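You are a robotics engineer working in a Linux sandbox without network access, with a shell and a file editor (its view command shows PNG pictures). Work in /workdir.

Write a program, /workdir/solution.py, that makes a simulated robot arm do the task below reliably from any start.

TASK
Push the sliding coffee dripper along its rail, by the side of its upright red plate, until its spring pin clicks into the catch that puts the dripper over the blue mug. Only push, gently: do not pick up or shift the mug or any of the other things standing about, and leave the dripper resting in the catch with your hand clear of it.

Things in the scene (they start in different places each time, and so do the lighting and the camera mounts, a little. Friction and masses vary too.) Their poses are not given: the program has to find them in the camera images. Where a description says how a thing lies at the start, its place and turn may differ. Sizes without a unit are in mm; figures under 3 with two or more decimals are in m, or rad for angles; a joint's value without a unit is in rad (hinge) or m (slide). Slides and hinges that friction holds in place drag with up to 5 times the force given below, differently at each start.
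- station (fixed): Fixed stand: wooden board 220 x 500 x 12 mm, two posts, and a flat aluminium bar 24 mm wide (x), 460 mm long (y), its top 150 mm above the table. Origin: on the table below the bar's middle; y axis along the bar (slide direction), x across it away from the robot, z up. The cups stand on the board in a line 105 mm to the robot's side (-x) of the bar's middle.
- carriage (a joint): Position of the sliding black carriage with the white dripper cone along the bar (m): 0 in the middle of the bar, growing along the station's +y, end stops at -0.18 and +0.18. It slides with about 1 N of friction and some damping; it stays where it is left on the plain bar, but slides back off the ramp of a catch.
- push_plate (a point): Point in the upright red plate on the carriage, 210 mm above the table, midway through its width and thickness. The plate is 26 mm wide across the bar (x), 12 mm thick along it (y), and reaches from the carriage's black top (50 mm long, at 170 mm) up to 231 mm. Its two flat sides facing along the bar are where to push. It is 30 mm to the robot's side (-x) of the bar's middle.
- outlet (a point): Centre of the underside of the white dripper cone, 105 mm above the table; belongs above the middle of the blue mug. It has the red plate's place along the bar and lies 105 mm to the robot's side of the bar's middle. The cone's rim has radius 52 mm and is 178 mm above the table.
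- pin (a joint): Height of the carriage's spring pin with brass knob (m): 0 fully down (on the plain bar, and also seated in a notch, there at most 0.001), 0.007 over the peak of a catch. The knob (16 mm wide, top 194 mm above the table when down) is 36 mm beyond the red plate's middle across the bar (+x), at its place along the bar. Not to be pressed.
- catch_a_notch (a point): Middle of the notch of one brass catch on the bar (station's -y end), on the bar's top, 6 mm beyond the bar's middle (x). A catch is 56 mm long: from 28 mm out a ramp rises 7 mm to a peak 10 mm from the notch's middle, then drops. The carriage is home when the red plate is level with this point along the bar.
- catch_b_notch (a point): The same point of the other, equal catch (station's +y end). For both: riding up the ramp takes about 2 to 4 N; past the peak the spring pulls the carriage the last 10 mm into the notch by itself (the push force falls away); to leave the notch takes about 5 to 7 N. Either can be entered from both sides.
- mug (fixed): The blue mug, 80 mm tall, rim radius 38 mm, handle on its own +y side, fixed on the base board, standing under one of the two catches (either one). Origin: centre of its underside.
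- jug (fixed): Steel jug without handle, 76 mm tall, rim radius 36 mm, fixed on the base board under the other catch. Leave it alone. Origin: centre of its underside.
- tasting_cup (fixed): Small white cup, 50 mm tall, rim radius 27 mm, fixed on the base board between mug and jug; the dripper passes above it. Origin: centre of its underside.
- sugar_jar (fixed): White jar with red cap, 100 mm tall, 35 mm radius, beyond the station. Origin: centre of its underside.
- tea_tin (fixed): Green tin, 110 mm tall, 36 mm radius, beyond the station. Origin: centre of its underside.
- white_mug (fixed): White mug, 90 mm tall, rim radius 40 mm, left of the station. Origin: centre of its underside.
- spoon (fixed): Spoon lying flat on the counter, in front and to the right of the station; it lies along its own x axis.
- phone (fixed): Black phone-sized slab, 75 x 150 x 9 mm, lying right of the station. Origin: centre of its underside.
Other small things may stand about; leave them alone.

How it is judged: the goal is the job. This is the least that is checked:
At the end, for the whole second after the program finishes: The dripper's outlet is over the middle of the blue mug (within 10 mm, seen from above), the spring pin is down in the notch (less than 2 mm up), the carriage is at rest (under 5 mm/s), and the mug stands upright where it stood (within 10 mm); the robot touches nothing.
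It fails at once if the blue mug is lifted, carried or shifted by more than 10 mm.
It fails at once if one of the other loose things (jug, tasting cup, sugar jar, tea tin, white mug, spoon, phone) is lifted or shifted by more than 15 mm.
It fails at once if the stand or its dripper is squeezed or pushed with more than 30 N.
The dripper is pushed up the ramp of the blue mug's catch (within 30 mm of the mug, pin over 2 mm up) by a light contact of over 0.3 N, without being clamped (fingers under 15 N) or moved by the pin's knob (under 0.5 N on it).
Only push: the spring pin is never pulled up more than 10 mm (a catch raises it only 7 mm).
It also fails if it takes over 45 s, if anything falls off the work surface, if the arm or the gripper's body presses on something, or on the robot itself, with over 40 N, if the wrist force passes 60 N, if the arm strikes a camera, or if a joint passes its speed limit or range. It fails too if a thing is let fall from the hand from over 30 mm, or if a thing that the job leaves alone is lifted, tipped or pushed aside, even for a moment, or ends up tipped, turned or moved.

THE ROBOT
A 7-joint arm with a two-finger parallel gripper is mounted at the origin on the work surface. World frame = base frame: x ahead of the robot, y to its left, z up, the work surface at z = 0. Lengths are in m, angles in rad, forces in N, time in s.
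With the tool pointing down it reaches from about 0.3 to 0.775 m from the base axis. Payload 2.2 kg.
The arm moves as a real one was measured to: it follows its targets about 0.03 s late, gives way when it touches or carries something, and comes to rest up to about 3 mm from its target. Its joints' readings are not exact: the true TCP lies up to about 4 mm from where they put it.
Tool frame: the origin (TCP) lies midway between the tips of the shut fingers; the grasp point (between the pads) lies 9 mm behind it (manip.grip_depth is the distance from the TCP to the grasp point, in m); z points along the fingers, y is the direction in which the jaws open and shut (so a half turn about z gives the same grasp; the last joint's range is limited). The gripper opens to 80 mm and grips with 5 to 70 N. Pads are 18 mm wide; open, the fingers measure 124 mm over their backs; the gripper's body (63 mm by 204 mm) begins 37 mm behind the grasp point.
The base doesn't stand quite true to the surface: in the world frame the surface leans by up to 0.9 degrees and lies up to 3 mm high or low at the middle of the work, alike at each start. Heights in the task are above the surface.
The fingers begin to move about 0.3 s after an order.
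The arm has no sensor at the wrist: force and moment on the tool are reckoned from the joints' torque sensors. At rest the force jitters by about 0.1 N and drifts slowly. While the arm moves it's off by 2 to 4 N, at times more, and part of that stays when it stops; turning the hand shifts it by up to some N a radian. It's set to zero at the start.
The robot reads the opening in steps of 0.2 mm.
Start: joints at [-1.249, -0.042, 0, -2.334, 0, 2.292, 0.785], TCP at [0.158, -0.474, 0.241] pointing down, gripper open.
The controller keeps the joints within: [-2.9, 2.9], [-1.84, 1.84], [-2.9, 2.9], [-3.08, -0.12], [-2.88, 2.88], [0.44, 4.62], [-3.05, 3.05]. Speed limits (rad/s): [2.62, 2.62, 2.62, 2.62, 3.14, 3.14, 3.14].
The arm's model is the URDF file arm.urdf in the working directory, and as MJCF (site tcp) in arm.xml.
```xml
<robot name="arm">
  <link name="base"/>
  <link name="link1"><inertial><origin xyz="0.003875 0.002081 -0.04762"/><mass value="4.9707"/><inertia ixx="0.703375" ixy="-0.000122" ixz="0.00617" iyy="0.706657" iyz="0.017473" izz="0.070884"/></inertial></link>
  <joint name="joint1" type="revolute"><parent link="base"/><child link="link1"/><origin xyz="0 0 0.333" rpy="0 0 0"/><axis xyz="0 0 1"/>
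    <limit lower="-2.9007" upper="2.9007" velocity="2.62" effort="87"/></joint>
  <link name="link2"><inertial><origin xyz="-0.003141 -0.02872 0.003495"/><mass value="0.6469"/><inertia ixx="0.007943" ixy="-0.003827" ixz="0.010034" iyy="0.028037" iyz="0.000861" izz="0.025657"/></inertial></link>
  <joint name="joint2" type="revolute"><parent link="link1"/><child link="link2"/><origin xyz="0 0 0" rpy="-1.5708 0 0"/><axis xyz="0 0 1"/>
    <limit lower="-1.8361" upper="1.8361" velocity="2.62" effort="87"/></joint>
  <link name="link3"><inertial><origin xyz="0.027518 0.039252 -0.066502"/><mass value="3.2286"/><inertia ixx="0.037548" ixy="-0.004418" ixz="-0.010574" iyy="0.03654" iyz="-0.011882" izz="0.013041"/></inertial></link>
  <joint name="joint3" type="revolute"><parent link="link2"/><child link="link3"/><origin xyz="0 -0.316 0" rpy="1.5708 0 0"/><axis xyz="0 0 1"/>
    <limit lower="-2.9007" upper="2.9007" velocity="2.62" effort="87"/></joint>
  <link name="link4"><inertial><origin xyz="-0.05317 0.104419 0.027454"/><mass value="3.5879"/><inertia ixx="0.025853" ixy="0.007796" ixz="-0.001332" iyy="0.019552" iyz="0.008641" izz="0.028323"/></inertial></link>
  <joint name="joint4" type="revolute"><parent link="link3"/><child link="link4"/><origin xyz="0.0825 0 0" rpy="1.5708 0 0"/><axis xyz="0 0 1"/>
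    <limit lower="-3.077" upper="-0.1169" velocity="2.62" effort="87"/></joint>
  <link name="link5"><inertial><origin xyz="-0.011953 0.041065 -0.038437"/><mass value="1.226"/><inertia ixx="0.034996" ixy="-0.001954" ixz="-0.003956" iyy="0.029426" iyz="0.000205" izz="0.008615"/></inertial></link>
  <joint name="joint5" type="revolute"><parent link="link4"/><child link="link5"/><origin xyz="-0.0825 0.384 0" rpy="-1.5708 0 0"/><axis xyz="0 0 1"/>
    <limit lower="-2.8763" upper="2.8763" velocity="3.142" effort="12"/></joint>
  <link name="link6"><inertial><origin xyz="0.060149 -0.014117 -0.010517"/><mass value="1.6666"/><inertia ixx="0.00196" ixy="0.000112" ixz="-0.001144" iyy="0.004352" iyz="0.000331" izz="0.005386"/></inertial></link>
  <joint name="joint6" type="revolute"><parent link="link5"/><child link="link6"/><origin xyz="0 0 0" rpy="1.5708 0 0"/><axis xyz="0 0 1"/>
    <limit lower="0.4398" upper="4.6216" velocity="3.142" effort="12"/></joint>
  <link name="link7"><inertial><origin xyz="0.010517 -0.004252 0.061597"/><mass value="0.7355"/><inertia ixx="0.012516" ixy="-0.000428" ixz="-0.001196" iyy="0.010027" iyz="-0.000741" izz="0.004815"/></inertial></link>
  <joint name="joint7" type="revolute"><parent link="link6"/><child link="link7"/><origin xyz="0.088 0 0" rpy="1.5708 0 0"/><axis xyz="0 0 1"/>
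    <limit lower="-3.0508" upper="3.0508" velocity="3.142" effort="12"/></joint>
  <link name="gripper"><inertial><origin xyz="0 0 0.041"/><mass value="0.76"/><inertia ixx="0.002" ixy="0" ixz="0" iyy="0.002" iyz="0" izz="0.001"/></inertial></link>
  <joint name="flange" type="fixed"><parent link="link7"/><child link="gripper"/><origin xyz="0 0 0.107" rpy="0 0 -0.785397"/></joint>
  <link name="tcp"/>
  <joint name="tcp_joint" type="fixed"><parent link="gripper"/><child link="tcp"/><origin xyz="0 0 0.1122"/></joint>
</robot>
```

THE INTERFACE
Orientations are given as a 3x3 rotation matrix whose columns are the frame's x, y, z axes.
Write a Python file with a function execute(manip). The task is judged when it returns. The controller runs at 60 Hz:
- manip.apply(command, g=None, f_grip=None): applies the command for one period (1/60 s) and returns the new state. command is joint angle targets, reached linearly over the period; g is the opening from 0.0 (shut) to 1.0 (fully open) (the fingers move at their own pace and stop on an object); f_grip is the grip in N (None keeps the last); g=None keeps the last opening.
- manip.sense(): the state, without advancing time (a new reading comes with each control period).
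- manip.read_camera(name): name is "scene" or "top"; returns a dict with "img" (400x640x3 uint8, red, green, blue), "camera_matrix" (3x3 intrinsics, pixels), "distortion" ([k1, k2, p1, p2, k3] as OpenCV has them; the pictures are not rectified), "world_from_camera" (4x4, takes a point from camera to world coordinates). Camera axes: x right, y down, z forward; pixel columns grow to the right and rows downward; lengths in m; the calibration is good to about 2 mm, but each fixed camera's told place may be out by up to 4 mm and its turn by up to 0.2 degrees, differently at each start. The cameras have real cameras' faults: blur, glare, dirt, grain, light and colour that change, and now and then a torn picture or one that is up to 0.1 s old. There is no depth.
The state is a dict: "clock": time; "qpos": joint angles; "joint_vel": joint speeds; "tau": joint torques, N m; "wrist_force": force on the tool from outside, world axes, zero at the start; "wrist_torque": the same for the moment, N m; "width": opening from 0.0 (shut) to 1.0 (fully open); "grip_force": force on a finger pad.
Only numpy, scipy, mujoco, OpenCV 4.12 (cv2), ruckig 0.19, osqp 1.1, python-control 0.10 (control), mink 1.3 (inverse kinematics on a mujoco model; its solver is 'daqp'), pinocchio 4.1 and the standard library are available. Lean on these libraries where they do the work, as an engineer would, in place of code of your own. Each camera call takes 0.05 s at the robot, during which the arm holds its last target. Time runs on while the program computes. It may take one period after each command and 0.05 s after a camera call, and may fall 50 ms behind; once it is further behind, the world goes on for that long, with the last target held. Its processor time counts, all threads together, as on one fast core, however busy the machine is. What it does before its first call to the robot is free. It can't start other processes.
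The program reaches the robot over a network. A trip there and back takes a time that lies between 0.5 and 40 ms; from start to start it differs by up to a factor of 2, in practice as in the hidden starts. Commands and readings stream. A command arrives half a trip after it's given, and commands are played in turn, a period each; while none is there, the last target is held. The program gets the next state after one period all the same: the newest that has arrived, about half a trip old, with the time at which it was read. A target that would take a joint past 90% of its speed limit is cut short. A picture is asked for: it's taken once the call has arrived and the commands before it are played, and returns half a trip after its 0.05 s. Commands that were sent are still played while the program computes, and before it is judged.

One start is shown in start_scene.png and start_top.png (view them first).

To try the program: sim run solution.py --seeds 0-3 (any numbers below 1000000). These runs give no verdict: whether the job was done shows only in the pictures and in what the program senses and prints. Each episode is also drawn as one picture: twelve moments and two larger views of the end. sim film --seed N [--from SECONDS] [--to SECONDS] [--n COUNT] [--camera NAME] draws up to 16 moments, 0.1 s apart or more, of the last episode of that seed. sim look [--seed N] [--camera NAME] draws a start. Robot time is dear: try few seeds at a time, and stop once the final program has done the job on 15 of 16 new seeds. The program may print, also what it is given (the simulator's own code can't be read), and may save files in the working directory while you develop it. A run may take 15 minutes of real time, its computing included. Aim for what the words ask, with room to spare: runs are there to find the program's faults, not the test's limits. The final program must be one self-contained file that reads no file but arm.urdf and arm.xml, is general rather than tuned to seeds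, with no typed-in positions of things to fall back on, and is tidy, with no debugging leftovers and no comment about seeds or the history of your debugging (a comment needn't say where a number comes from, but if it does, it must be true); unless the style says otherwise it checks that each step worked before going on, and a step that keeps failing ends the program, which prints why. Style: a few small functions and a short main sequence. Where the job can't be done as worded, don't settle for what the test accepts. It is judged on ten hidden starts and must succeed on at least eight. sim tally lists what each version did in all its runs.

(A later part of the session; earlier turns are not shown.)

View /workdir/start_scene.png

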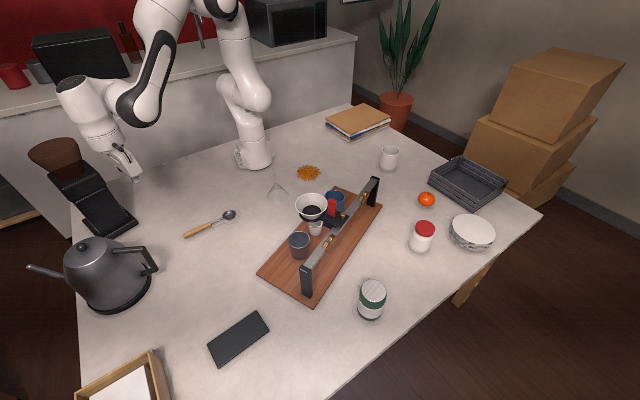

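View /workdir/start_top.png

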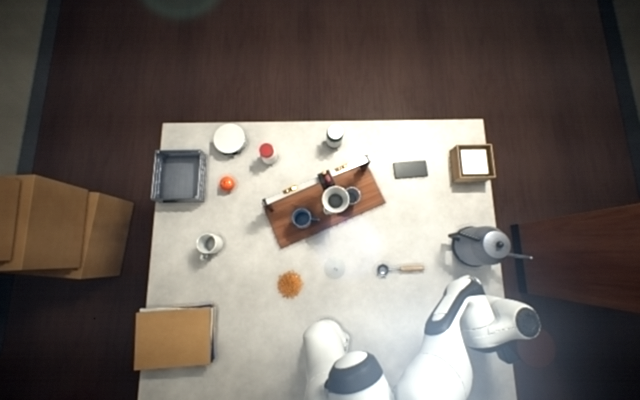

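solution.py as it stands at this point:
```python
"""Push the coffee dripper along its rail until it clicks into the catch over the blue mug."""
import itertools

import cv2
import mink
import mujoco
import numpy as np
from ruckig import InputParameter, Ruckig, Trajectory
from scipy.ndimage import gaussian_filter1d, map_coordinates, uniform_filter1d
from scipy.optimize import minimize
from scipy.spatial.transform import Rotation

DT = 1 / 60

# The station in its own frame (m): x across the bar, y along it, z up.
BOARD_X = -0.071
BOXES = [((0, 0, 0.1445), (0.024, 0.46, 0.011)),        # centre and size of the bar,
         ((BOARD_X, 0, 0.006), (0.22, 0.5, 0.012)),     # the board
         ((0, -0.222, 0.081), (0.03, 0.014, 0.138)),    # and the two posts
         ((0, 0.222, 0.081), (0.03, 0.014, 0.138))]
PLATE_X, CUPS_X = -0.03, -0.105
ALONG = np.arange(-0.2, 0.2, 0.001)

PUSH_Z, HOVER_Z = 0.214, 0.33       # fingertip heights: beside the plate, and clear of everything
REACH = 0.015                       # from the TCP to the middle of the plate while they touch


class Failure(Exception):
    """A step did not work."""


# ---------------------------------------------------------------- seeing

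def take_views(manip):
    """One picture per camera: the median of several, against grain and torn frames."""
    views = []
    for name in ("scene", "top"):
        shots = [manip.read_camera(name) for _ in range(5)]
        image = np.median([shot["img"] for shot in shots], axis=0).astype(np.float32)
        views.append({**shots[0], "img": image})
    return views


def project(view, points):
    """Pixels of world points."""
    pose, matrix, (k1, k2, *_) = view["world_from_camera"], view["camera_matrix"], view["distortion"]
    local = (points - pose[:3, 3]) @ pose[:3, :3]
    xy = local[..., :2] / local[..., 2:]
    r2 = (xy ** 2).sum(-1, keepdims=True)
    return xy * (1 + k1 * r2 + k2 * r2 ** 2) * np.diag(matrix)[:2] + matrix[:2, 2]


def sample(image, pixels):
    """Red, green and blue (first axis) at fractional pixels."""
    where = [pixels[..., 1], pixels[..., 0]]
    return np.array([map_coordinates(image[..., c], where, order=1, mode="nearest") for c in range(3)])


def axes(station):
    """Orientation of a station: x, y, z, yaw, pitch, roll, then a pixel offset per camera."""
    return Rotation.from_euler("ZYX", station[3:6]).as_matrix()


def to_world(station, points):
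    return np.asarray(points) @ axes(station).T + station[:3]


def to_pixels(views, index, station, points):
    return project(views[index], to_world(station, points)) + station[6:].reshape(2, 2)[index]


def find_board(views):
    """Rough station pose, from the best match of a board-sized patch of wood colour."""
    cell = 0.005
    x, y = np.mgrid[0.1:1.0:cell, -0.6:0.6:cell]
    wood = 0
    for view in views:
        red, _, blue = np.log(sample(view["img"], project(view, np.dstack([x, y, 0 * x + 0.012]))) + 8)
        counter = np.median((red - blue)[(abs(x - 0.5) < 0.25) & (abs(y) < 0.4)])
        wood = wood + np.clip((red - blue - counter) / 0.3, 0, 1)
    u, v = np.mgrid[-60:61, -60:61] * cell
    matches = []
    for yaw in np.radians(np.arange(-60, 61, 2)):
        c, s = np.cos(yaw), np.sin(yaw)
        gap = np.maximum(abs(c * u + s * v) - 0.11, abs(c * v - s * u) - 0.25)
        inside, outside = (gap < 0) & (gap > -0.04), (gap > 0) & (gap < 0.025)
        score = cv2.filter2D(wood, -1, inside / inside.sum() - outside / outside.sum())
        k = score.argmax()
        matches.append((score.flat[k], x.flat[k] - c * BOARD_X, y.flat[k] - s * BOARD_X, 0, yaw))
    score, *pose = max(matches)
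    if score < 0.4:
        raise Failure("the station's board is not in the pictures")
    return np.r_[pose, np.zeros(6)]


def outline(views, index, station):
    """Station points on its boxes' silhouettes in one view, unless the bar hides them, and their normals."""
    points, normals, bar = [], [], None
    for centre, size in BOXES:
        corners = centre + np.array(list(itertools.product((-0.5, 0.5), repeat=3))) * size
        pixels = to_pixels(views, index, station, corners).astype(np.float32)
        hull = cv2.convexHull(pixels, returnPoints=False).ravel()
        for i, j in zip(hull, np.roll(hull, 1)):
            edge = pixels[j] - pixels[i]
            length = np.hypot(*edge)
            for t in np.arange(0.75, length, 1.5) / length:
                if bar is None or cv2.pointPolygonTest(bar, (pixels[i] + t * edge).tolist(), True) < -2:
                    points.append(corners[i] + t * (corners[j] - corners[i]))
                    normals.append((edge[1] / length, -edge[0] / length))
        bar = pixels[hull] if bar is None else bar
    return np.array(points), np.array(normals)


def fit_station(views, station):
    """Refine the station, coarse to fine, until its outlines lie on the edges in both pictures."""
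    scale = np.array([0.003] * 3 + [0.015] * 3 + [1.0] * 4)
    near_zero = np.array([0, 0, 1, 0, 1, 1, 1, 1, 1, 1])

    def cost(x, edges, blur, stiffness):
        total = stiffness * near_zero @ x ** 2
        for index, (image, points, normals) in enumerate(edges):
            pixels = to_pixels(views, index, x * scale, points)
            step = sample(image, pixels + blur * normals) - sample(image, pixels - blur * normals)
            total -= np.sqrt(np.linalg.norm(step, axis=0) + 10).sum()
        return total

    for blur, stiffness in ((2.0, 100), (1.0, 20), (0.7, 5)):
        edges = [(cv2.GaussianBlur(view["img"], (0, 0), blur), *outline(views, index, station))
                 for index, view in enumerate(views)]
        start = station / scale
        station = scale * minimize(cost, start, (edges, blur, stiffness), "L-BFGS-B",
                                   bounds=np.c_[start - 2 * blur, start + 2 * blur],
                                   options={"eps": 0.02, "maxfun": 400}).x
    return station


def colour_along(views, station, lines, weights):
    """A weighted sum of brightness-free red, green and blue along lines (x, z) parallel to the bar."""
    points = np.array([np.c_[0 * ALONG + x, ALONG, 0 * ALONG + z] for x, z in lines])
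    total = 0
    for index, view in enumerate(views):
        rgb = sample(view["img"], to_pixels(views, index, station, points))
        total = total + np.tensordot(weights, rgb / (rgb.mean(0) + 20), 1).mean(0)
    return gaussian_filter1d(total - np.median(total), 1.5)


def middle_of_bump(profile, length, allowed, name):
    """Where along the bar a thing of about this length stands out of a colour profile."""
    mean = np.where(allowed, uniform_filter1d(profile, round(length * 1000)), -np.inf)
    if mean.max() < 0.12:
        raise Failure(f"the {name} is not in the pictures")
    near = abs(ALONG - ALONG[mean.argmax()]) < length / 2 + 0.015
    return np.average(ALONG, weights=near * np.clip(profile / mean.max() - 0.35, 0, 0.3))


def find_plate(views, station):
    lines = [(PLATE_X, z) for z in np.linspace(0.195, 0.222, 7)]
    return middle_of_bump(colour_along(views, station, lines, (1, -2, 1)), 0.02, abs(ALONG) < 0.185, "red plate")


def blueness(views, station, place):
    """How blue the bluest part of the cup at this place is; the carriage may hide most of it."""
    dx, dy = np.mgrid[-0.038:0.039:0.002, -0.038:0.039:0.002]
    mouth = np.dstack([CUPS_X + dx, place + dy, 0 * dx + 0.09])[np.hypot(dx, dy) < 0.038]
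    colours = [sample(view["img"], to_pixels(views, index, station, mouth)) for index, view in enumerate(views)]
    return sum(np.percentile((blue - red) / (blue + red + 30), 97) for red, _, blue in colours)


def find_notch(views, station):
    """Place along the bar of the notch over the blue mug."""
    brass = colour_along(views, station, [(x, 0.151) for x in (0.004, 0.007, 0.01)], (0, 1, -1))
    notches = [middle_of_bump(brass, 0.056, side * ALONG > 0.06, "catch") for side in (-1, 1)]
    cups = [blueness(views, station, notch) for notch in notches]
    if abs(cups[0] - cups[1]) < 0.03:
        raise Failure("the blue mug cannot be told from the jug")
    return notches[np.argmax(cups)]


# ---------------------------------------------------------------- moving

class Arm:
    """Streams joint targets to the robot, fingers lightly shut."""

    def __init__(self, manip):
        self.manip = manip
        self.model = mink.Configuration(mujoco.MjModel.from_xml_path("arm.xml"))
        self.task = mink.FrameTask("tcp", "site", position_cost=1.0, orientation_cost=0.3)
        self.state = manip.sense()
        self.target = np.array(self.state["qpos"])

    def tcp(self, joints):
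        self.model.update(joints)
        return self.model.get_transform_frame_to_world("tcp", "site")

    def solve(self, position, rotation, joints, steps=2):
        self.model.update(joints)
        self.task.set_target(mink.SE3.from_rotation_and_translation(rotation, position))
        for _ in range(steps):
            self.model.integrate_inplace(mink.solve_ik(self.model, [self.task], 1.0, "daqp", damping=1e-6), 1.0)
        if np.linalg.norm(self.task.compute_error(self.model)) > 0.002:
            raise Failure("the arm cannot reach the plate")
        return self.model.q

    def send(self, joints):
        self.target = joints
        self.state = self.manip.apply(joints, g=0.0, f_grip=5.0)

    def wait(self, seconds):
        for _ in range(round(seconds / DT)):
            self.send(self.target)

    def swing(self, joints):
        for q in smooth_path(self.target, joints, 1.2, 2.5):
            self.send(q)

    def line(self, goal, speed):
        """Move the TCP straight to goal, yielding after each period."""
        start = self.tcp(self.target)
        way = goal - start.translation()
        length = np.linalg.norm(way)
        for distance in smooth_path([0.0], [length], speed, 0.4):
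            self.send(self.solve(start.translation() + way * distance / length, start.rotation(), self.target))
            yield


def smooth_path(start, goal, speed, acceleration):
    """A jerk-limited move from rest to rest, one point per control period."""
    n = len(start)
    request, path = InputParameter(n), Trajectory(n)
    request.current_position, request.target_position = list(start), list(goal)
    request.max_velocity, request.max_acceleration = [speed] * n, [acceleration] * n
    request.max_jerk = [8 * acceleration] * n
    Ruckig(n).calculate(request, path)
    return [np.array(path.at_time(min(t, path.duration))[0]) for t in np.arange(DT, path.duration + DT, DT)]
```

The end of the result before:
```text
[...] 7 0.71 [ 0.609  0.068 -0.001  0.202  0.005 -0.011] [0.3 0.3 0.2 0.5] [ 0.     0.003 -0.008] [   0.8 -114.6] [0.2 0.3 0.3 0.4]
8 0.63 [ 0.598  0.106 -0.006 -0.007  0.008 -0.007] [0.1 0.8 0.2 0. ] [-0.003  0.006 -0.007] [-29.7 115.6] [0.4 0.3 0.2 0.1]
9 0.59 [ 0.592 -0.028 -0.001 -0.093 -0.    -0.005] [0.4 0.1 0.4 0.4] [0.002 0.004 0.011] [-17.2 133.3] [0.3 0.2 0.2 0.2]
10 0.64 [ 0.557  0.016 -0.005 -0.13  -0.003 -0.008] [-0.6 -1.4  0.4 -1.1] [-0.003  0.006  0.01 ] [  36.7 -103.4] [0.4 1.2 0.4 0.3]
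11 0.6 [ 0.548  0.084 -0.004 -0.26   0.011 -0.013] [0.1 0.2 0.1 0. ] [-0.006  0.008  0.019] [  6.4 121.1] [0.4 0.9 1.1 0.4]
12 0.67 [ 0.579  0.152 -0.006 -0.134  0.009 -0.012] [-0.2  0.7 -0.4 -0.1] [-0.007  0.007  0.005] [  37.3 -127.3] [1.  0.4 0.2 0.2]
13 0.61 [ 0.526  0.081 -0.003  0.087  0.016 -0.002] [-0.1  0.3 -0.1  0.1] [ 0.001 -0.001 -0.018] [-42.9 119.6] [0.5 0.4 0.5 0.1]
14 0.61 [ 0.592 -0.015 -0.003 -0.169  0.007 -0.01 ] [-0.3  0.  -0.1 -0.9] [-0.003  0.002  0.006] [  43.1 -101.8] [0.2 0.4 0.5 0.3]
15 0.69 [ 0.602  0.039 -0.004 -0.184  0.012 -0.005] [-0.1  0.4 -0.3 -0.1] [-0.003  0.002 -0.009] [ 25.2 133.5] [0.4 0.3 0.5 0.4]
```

```bash
cd /workdir; mkdir -p logs; (cat solution.py; cat <<'E'

import pickle,time
def execute(manip):
    arm=Arm(manip)
    views=take_views(manip)
    st=fit_station(views,find_board(views))
    plate,notch=find_plate(views,st),find_notch(views,st)
    d=np.sign(notch-plate);A=axes(st)
    print(st.round(4),plate,notch,manip.sense()['clock'])
    at=lambda y,z:to_world(st,[PLATE_X,y,z])
    rot=mink.SO3.from_matrix(np.c_[A[:,1],A[:,0],-A[:,2]])
    home=arm.tcp(arm.target);p=home.translation().copy();p[2]=HOVER_Z+.03
    for _ in arm.line(p,.25):pass
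    lookout=arm.target
    y0=plate-d*.04
    seed=np.array([0,0,0,-2,0,2,-.8])
    arm.swing(arm.solve(at(y0,HOVER_Z),rot,seed,30));print(arm.target)
    log=[]
    def rec(ph):
        s=arm.state
        log.append(np.r_[s['clock'],ph,(arm.tcp(arm.target).translation()-st[:3])@A,(arm.tcp(s['qpos']).translation()-st[:3])@A,s['wrist_force']@A,s['wrist_torque']@A,s['grip_force'],s['width']])
    for _ in arm.line(at(y0,PUSH_Z),.12):rec(0)
    for _ in range(20): arm.wait(DT);rec(1)
    for _ in arm.line(at(notch-d*(REACH-.005),PUSH_Z),.015):rec(2)
    for _ in range(30): arm.wait(DT);rec(3)
    for _ in arm.line(at(notch-d*(REACH+.025),PUSH_Z),.03):rec(4)
    for _ in arm.line(at(notch-d*(REACH+.025),HOVER_Z),.2):pass
    arm.swing(lookout)
    v2=take_views(manip);print('end',find_plate(v2,st))
    pickle.dump((np.array(log),plate,notch,st,views,v2),open(f'logs/l_{time.time():.3f}.pkl','wb'))
E
) > exp.py; sim run exp.py --seeds 0-3
cat > plot.py <<'E'
import pickle,glob,sys,numpy as np,cv2
fs=sorted(glob.glob('logs/l_*.pkl'))[-int(sys.argv[1]):];ims=[]
for f in fs:
    L,plate,notch=pickle.load(open(f,'rb'))[:3];d=np.sign(notch-plate)
    im=np.full((400,1700,3),255,np.uint8)
    X=lambda y:((d*(y-notch)+.015)*1000+195)*8
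    for n in range(-4,13,2): cv2.line(im,(0,280-n*22),(1700,280-n*22),(200,)*3 if n else (0,0,0));cv2.putText(im,str(n),(0,280-n*22),0,.4,0)
    for mm in(-28,-10,0,10,-abs(notch-plate)*1000):cv2.line(im,(int((mm+195)*8),0),(int((mm+195)*8),400),(0,160,0))
    for ph,col in((2,(255,0,0)),(3,(0,0,255)),(4,(200,200,0))):
        M=L[L[:,1]==ph]
        if len(M)==0: continue
        cv2.polylines(im,[np.c_[X(M[:,6]),280+22*d*M[:,9]].astype(np.int32)],0,col)
        if ph==2: cv2.polylines(im,[np.c_[X(M[:,6]),280-22*d*(M[:,3]-M[:,6])*1000].astype(np.int32)],0,(255,0,255))
    ims.append(im)
    M=L[L[:,1]==2];print(f,plate,notch,'dx,dz',(M[:,[5,7]]-M[:,[2,4]]).mean(0).round(4),'F',M[:,8:11].min(0).round(1),M[:,8:11].max(0).round(1),M[:,14:].max(0))
cv2.imwrite('v.png',np.vstack(ims))
E
python3 plot.py 4
```

View /workdir/v.png

```text
seed 0: ran (21.62 s, 0.77 s of it while the program computed)
  peaks (forces smoothed over 0.04 s; joint_speed as a share of its limit): {'wrist_N': 7.3, 'joint_speed': 0.4}
  printed:
    [ 0.6233  0.1175  0.0015  0.3711  0.0031 -0.0102 -0.461  -0.4269 -0.2584
     -0.8242] -0.014541163341719818 -0.10622547518761158 1.3833
    [ 0.11939907  0.15228349  0.11494213 -1.842173   -0.03061942  1.9916729
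     -0.91095357]
    end -0.1062204178946061
seed 1: ran (20.63 s, 0.54 s of it while the program computed)
  peaks (forces smoothed over 0.04 s; joint_speed as a share of its limit): {'wrist_N': 7.66, 'joint_speed': 0.41}
  printed:
    [ 5.8760e-01  5.5800e-02 -2.4000e-03  1.7990e-01  3.0000e-04 -7.1000e-03
     -2.9310e-01  8.3170e-01 -1.1736e+00  5.2860e-01] 0.018514216406684922 0.09951165518686139 1.25
    [ 0.02945889  0.03746701  0.02934929 -1.99910551 -0.00920596  2.03707709
     -0.90238297]
    end 0.09929586898693087
seed 2: ran (25.22 s, 0.73 s of it while the program computed)
  peaks (forces smoothed over 0.04 s; joint_speed as a share of its limit): {'wrist_N': 5.59, 'joint_speed': 0.4}
  printed:
    [ 0.6828  0.0052 -0.0036  0.0871  0.0105 -0.007  -0.2331 -0.0123  0.2511
     -1.3781] 0.036947012555950724 -0.11033958274590631 1.4167
    [ 0.07164158  0.33144779  0.06498554 -1.60176548 -0.02943701  1.92160403
     -0.72904133]
    end -0.10987264415263676
seed 3: ran (21.8 s, 0.72 s of it while the program computed)
  peaks (forces smoothed over 0.04 s; joint_speed as a share of its limit): {'wrist_N': 7.7, 'joint_speed': 0.39}
  printed:
    [ 0.6131  0.026  -0.0027  0.1858  0.0114 -0.0091  0.1408  0.4732  0.3404
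     -0.4871] 0.006894503941613102 0.1022745555235051 1.3917
    [-0.00508515  0.13419387 -0.00595586 -1.87206121 -0.0114306   1.99682852
     -0.97747718]
    end 0.1014634246225799
seed 0 drawn, picture: /workdir/pics/film_20_0.png
seed 1 drawn, picture: /workdir/pics/film_20_1.png
seed 2 drawn, picture: /workdir/pics/film_20_2.png
seed 3 drawn, picture: /workdir/pics/film_20_3.png
4 run
logs/l_1799213424.689.pkl 0.018514216406684922 0.09951165518686139 dx,dz [ 0.0005 -0.0008] F [-3.6 -1.7 -1.6] [0.8 7.2 1.4] [3.49641372 0.00570186]
logs/l_1799213425.988.pkl 0.006894503941613102 0.1022745555235051 dx,dz [ 0.0007 -0.0008] F [ -3.8 -11.   -2.5] [-1.  -0.1  0.2] [3.84582614 0.00570186]
logs/l_1799213428.107.pkl 0.036947012555950724 -0.11033958274590631 dx,dz [ 0.0001 -0.001 ] F [-3.5  0.9 -2.1] [0.4 8.  1.4] [2.78668961 0.00570186]
logs/l_1799213428.808.pkl -0.014541163341719818 -0.10622547518761158 dx,dz [-0.0003 -0.0007] F [-7.6 -9.1 -2.1] [-4.1 -0.4  0.9] [3.67230407 0.00570186]
```

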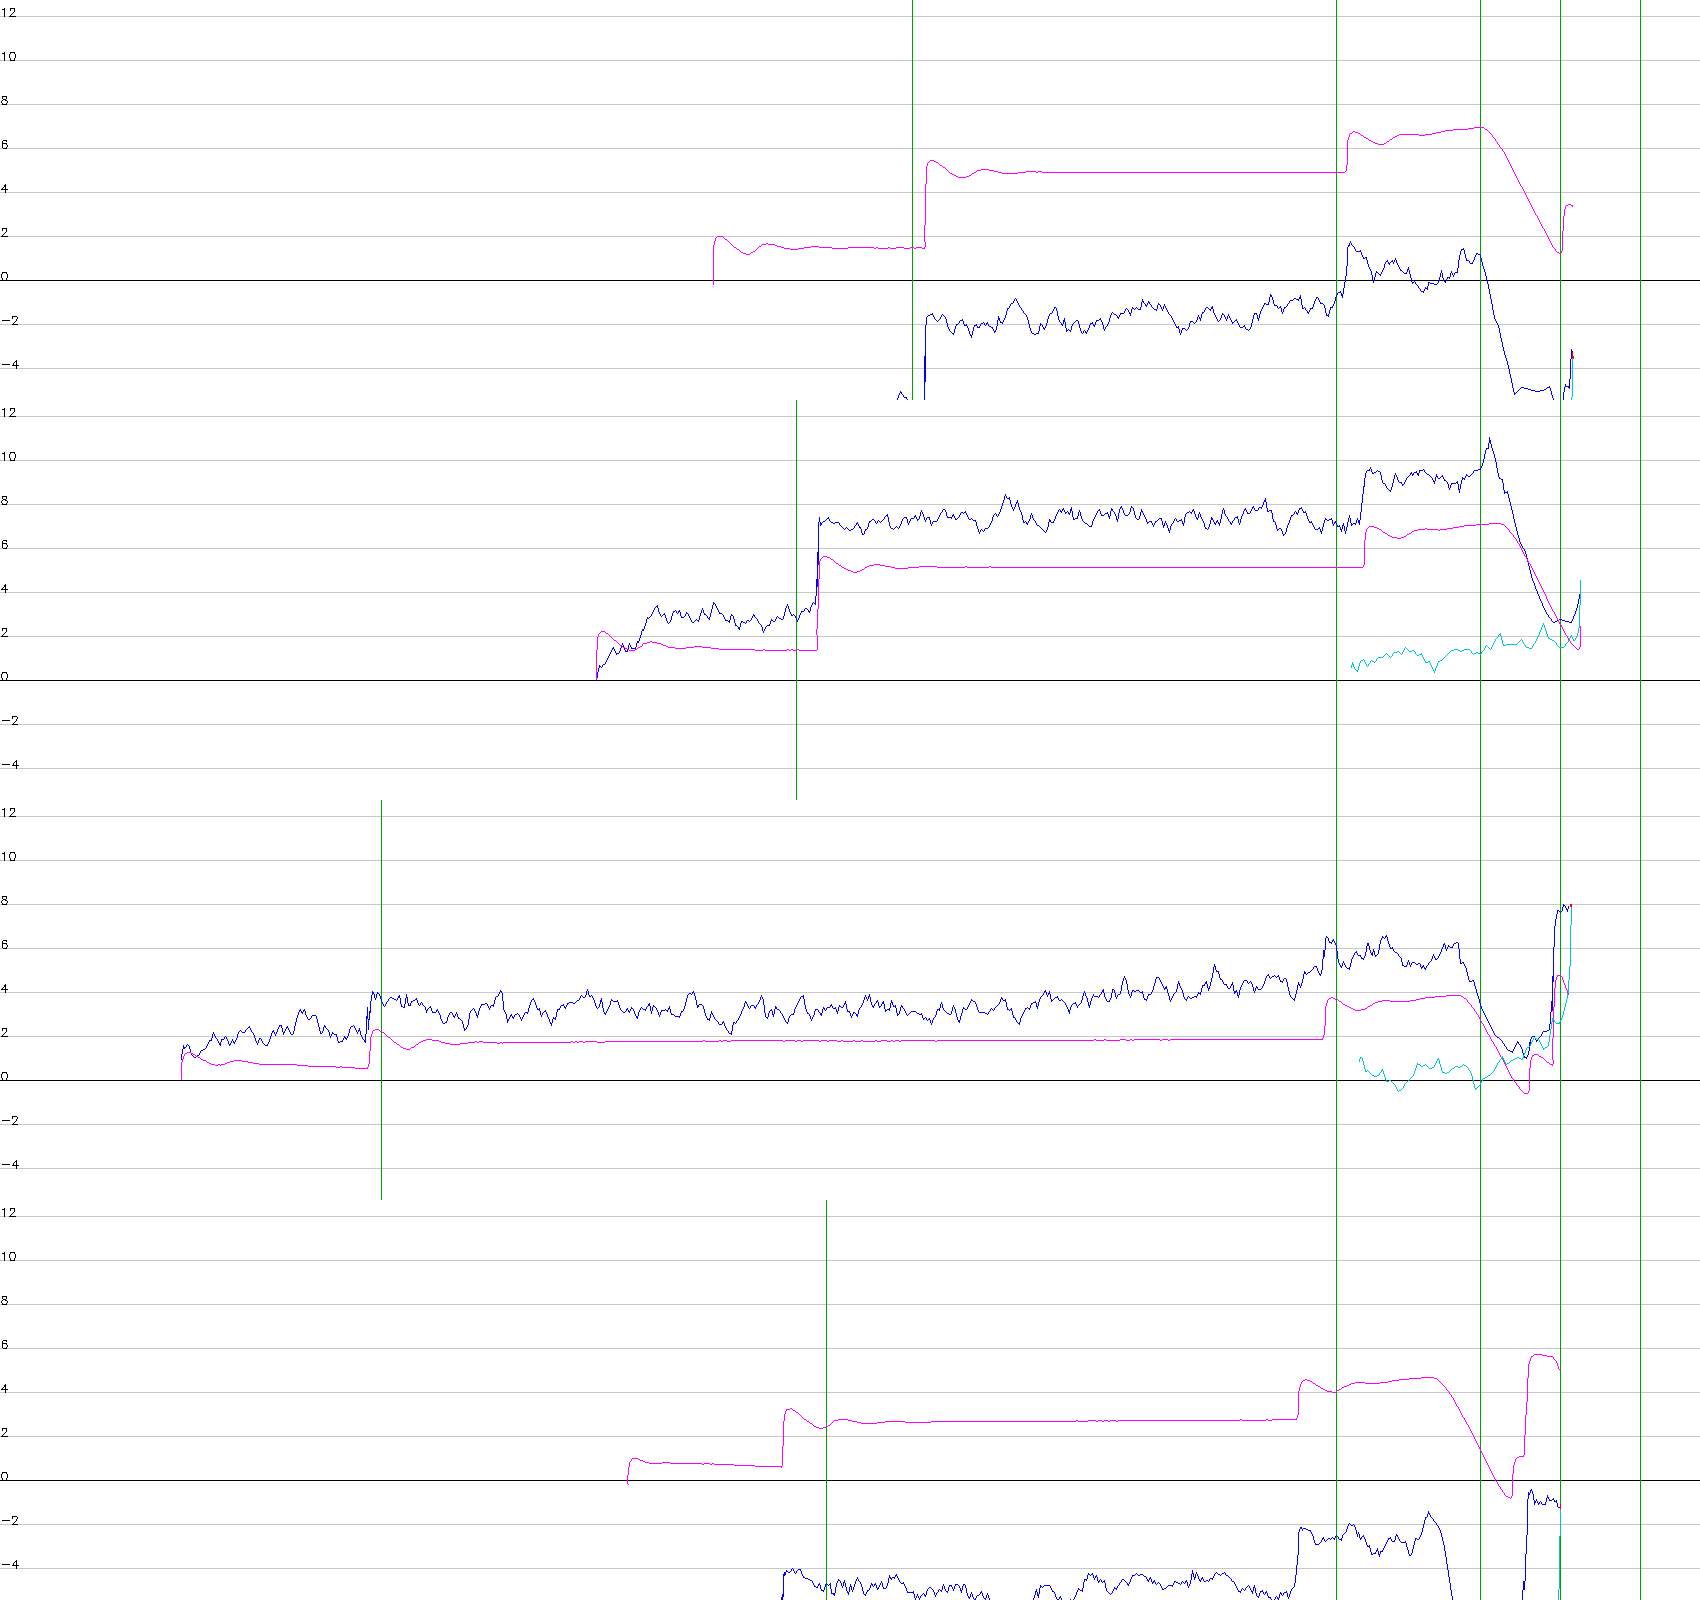

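View /workdir/pics/film_20_1.png

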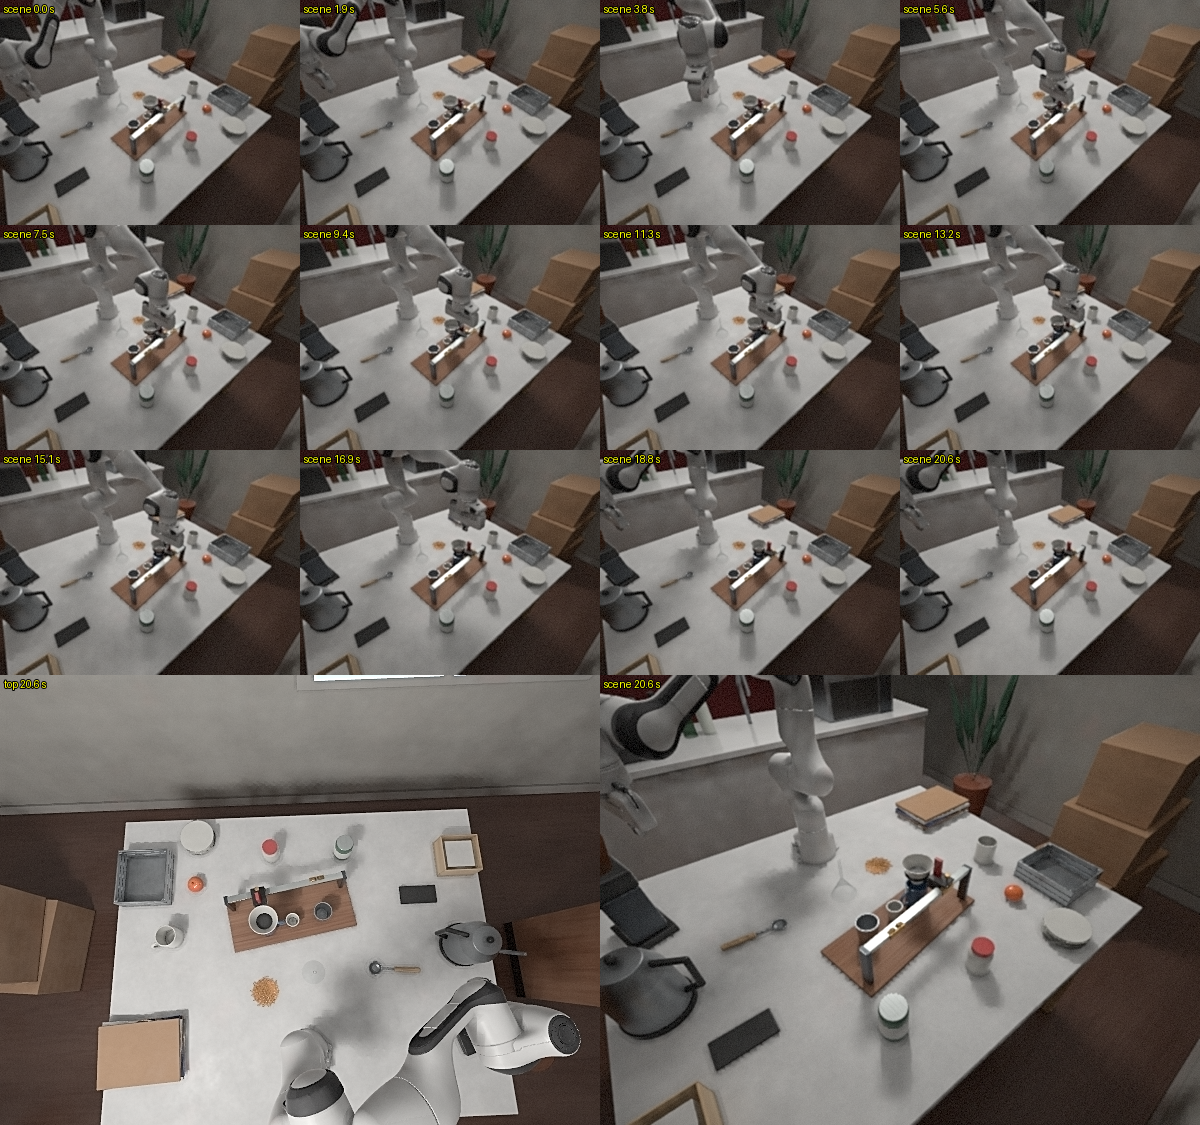

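```bash
cd /workdir; python3 - <<'E'
s=open('solution.py').read()
a=s.index('PUSH_Z, HOVER_Z');b=s.index('class Failure')
s=s[:a]+'''PUSH_Z = 0.214      # fingertip height for pushing: above the knob and the cone, below the plate's top
HOVER_Z = 0.35      # fingertip height for travelling
REACH = 0.015       # from the TCP to the middle of the plate while they touch
GAP = 0.025         # room between fingers and plate when going down or up
PUSH_SPEED = 0.018
MAX_FORCE = 16.0    # more than the carriage and its catch can account for
CLICK = 0.002       # how far the lagging hand springs forward when the pin passes the peak
LAST_START = 28.0   # a push begun later than this (s) might not end in time
ELBOW_UP = np.array([0, 0, 0, -2, 0, 2, -0.8])


'''+s[b:]
s=s.replace('''# ---------------------------------------------------------------- moving
''','''def survey(views):
    """The station's pose, and the places of the plate and of the wanted notch along its bar."""
    station = fit_station(views, find_board(views))
    return station, find_plate(views, station), find_notch(views, station)


def look(manip, find):
    """Apply find to fresh pictures, up to three times."""
    for tries_left in (2, 1, 0):
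        try:
            return find(take_views(manip))
        except Failure:
            if not tries_left:
                raise


# ---------------------------------------------------------------- moving
''')
a=s.index('    def line(self');b=s.index('def smooth_path')
s=s[:a]+'''    def line(self, goal, speed, max_force=np.inf):
        """Move the TCP straight to goal, yielding its target and measured position after each period."""
        start, force = self.tcp(self.target), np.array(self.state["wrist_force"])
        way = goal - start.translation()
        length = max(np.linalg.norm(way), 1e-6)
        for distance in smooth_path([0.0], [length], speed, 0.4):
            position = start.translation() + way * distance / length
            self.send(self.solve(position, start.rotation(), self.target))
            if np.linalg.norm(self.state["wrist_force"] - force) > max_force:
                raise Failure("the hand met too much resistance")
            yield position, self.tcp(self.state["qpos"]).translation()

    def move(self, goal, speed, max_force=np.inf):
        for _ in self.line(goal, speed, max_force):
            pass

    def shift(self, offset, speed):
        self.move(self.tcp(self.target).translation() + offset, speed)

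    def rise(self):
        self.shift([0, 0, HOVER_Z - self.tcp(self.target).translation()[2]], 0.2)


'''+s[b:]
s+='''

# ---------------------------------------------------------------- the job

def go_behind_plate(arm, station, place):
    """Lower the shut fingers at this place along the bar, their flat sides facing along it."""
    across, along, up = axes(station).T
    pointing_down = mink.SO3.from_matrix(np.c_[along, across, -up])
    arm.swing(arm.solve(to_world(station, [PLATE_X, place, HOVER_Z]), pointing_down, ELBOW_UP, steps=30))
    arm.wait(0.2)
    if arm.state["width"] > 0.05:
        raise Failure("the fingers did not shut")
    arm.move(to_world(station, [PLATE_X, place, PUSH_Z]), 0.08, MAX_FORCE)
    arm.wait(0.2)


def push_to_click(arm, home, forward):
    """Push towards home, the TCP's place with the carriage in the notch; tell whether the pin clicked.

    The arm gives way under load, so its lag behind the target shows the push force,
    with less noise than the wrist force does. The lag falls away past the catch's peak.
    """
    greatest_lag = -np.inf
    for target, actual in arm.line(home + 0.008 * forward, PUSH_SPEED, MAX_FORCE):
        if (home - actual) @ forward < 0.028:
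            lag = (target - actual) @ forward
            greatest_lag = max(greatest_lag, lag)
            if lag < greatest_lag - CLICK:
                arm.shift((0.007 - lag) * forward, PUSH_SPEED)      # follow the carriage into the notch
                arm.wait(0.3)
                return True
    return False


def push(arm, station, plate, notch):
    """One push from the plate's place to the notch, ending with the hand raised; tell whether it clicked."""
    side = np.sign(notch - plate)
    forward = side * axes(station)[:, 1]
    try:
        go_behind_plate(arm, station, plate - side * (REACH + GAP))
        return push_to_click(arm, to_world(station, [PLATE_X, notch - side * REACH, PUSH_Z]), forward)
    finally:
        arm.shift(-GAP * forward, 0.05)
        arm.rise()


def execute(manip):
    arm = Arm(manip)
    try:
        station, plate, notch = look(manip, survey)
        print(f"Plate at {plate * 1000:.0f} mm along the bar, the blue mug's notch at {notch * 1000:.0f} mm.")
        arm.rise()
        out_of_view = arm.target
        while manip.sense()["clock"] < LAST_START:
            clicked = push(arm, station, plate, notch)
            arm.swing(out_of_view)
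            plate = look(manip, lambda views: find_plate(views, station))
            print(f"{'Click' if clicked else 'No click'} felt; plate seen {(plate - notch) * 1000:.1f} mm from the notch.")
            if abs(plate - notch) < (0.008 if clicked else 0.004):
                print("Done: the dripper rests in the blue mug's catch.")
                return
        raise Failure("the dripper is still not in the catch, and time is short")
    except Failure as why:
        print(f"Stopped: {why}.")
'''
open('solution.py','w').write(s)
E
cat > wrap.txt <<'E'

import pickle,time
_ex,_tv,_ptc,_send=execute,take_views,push_to_click,Arm.send
D=dict(views=[],states=[],mid=[])
def take_views(m):
    v=_tv(m);D['views'].append(v);return v
def send(self,j):
    _send(self,j);D['states'].append((j.copy(),self.state))
Arm.send=send
def push_to_click(arm,home,f):
    n=len(D['states']);r=_ptc(arm,home,f);D['span']=(n,len(D['states']));D['mid']=_tv(arm.manip);return r
def execute(m):
    _ex(m);pickle.dump(D,open(f'logs/w_{time.time():.3f}.pkl','wb'))
E
cat solution.py wrap.txt > exp.py; sim run exp.py --seeds 20-23
cat > plot2.py <<'E'
import pickle,glob,numpy as np,cv2,solution as S
class M:
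    def sense(s): return {'qpos':np.zeros(7)}
arm=S.Arm(M());rows=[]
for f in sorted(glob.glob('logs/w_*.pkl'))[-4:]:
    D=pickle.load(open(f,'rb'));st,plate,notch=S.survey(D['views'][0]);d=np.sign(notch-plate);A=S.axes(st)
    a,b=D['span'];L=np.array([[(arm.tcp(j).translation()-st[:3])@A[:,1],(arm.tcp(s['qpos']).translation()-st[:3])@A[:,1],s['wrist_force']@A[:,1]] for j,s in D['states'][a:b]])
    im=np.full((420,1000,3),255,np.uint8);X=((d*(L[:,1]-notch)+.015)*1000+180)*5
    for n in range(-4,13,2): cv2.line(im,(0,300-n*22),(1700,300-n*22),(200,)*3 if n else (0,0,0))
    for mm in(-28,-10,0,10):cv2.line(im,((mm+180)*5,0),((mm+180)*5,420),(0,160,0))
    cv2.polylines(im,[np.c_[X,300+22*d*(L[:,2]-L[20:50,2].mean())].astype(np.int32)],0,(255,0,0))
    cv2.polylines(im,[np.c_[X,300-22000*d*(L[:,0]-L[:,1])].astype(np.int32)],0,(255,0,255))
    t=[]
    for v in (D['mid'],D['views'][-1]):
        u,w=S.to_pixels(v,0,st,np.array([-.05,notch,.18])).astype(int)
        t.append(cv2.resize(v[0]['img'][w-35:w+35,u-35:u+35,::-1].astype(np.uint8),None,fx=6,fy=6,interpolation=cv2.INTER_CUBIC))
    rows.append(np.hstack([im]+t))
cv2.imwrite('v.png',np.vstack(rows))
E
python3 plot2.py
```

View /workdir/v.png

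```text
seed 20: ran (23.17 s, 0.58 s of it while the program computed)
  peaks (forces smoothed over 0.04 s; joint_speed as a share of its limit): {'wrist_N': 4.6, 'joint_speed': 0.4}
  printed:
    Plate at 11 mm along the bar, the blue mug's notch at -133 mm.
    Click felt; plate seen 1.1 mm from the notch.
    Done: the dripper rests in the blue mug's catch.
seed 21: ran (20.57 s, 0.62 s of it while the program computed)
  peaks (forces smoothed over 0.04 s; joint_speed as a share of its limit): {'wrist_N': 6.93, 'joint_speed': 0.49}
  printed:
    Plate at -3 mm along the bar, the blue mug's notch at -101 mm.
    Click felt; plate seen 1.5 mm from the notch.
    Done: the dripper rests in the blue mug's catch.
seed 22: ran (22.73 s, 0.72 s of it while the program computed)
  peaks (forces smoothed over 0.04 s; joint_speed as a share of its limit): {'wrist_N': 7.6, 'joint_speed': 0.4}
  printed:
    Plate at -10 mm along the bar, the blue mug's notch at 118 mm.
    Click felt; plate seen -1.9 mm from the notch.
    Done: the dripper rests in the blue mug's catch.
seed 23: ran (18.52 s, 0.66 s of it while the program computed)
  peaks (forces smoothed over 0.04 s; joint_speed as a share of its limit): {'wrist_N': 7.56, 'joint_speed': 0.45}
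  printed:
    Plate at -42 mm along the bar, the blue mug's notch at -104 mm.
    Click felt; plate seen 0.9 mm from the notch.
    Done: the dripper rests in the blue mug's catch.
seed 20 drawn, picture: /workdir/pics/film_24_20.png
seed 21 drawn, picture: /workdir/pics/film_24_21.png
seed 22 drawn, picture: /workdir/pics/film_24_22.png
seed 23 drawn, picture: /workdir/pics/film_24_23.png
4 run
```

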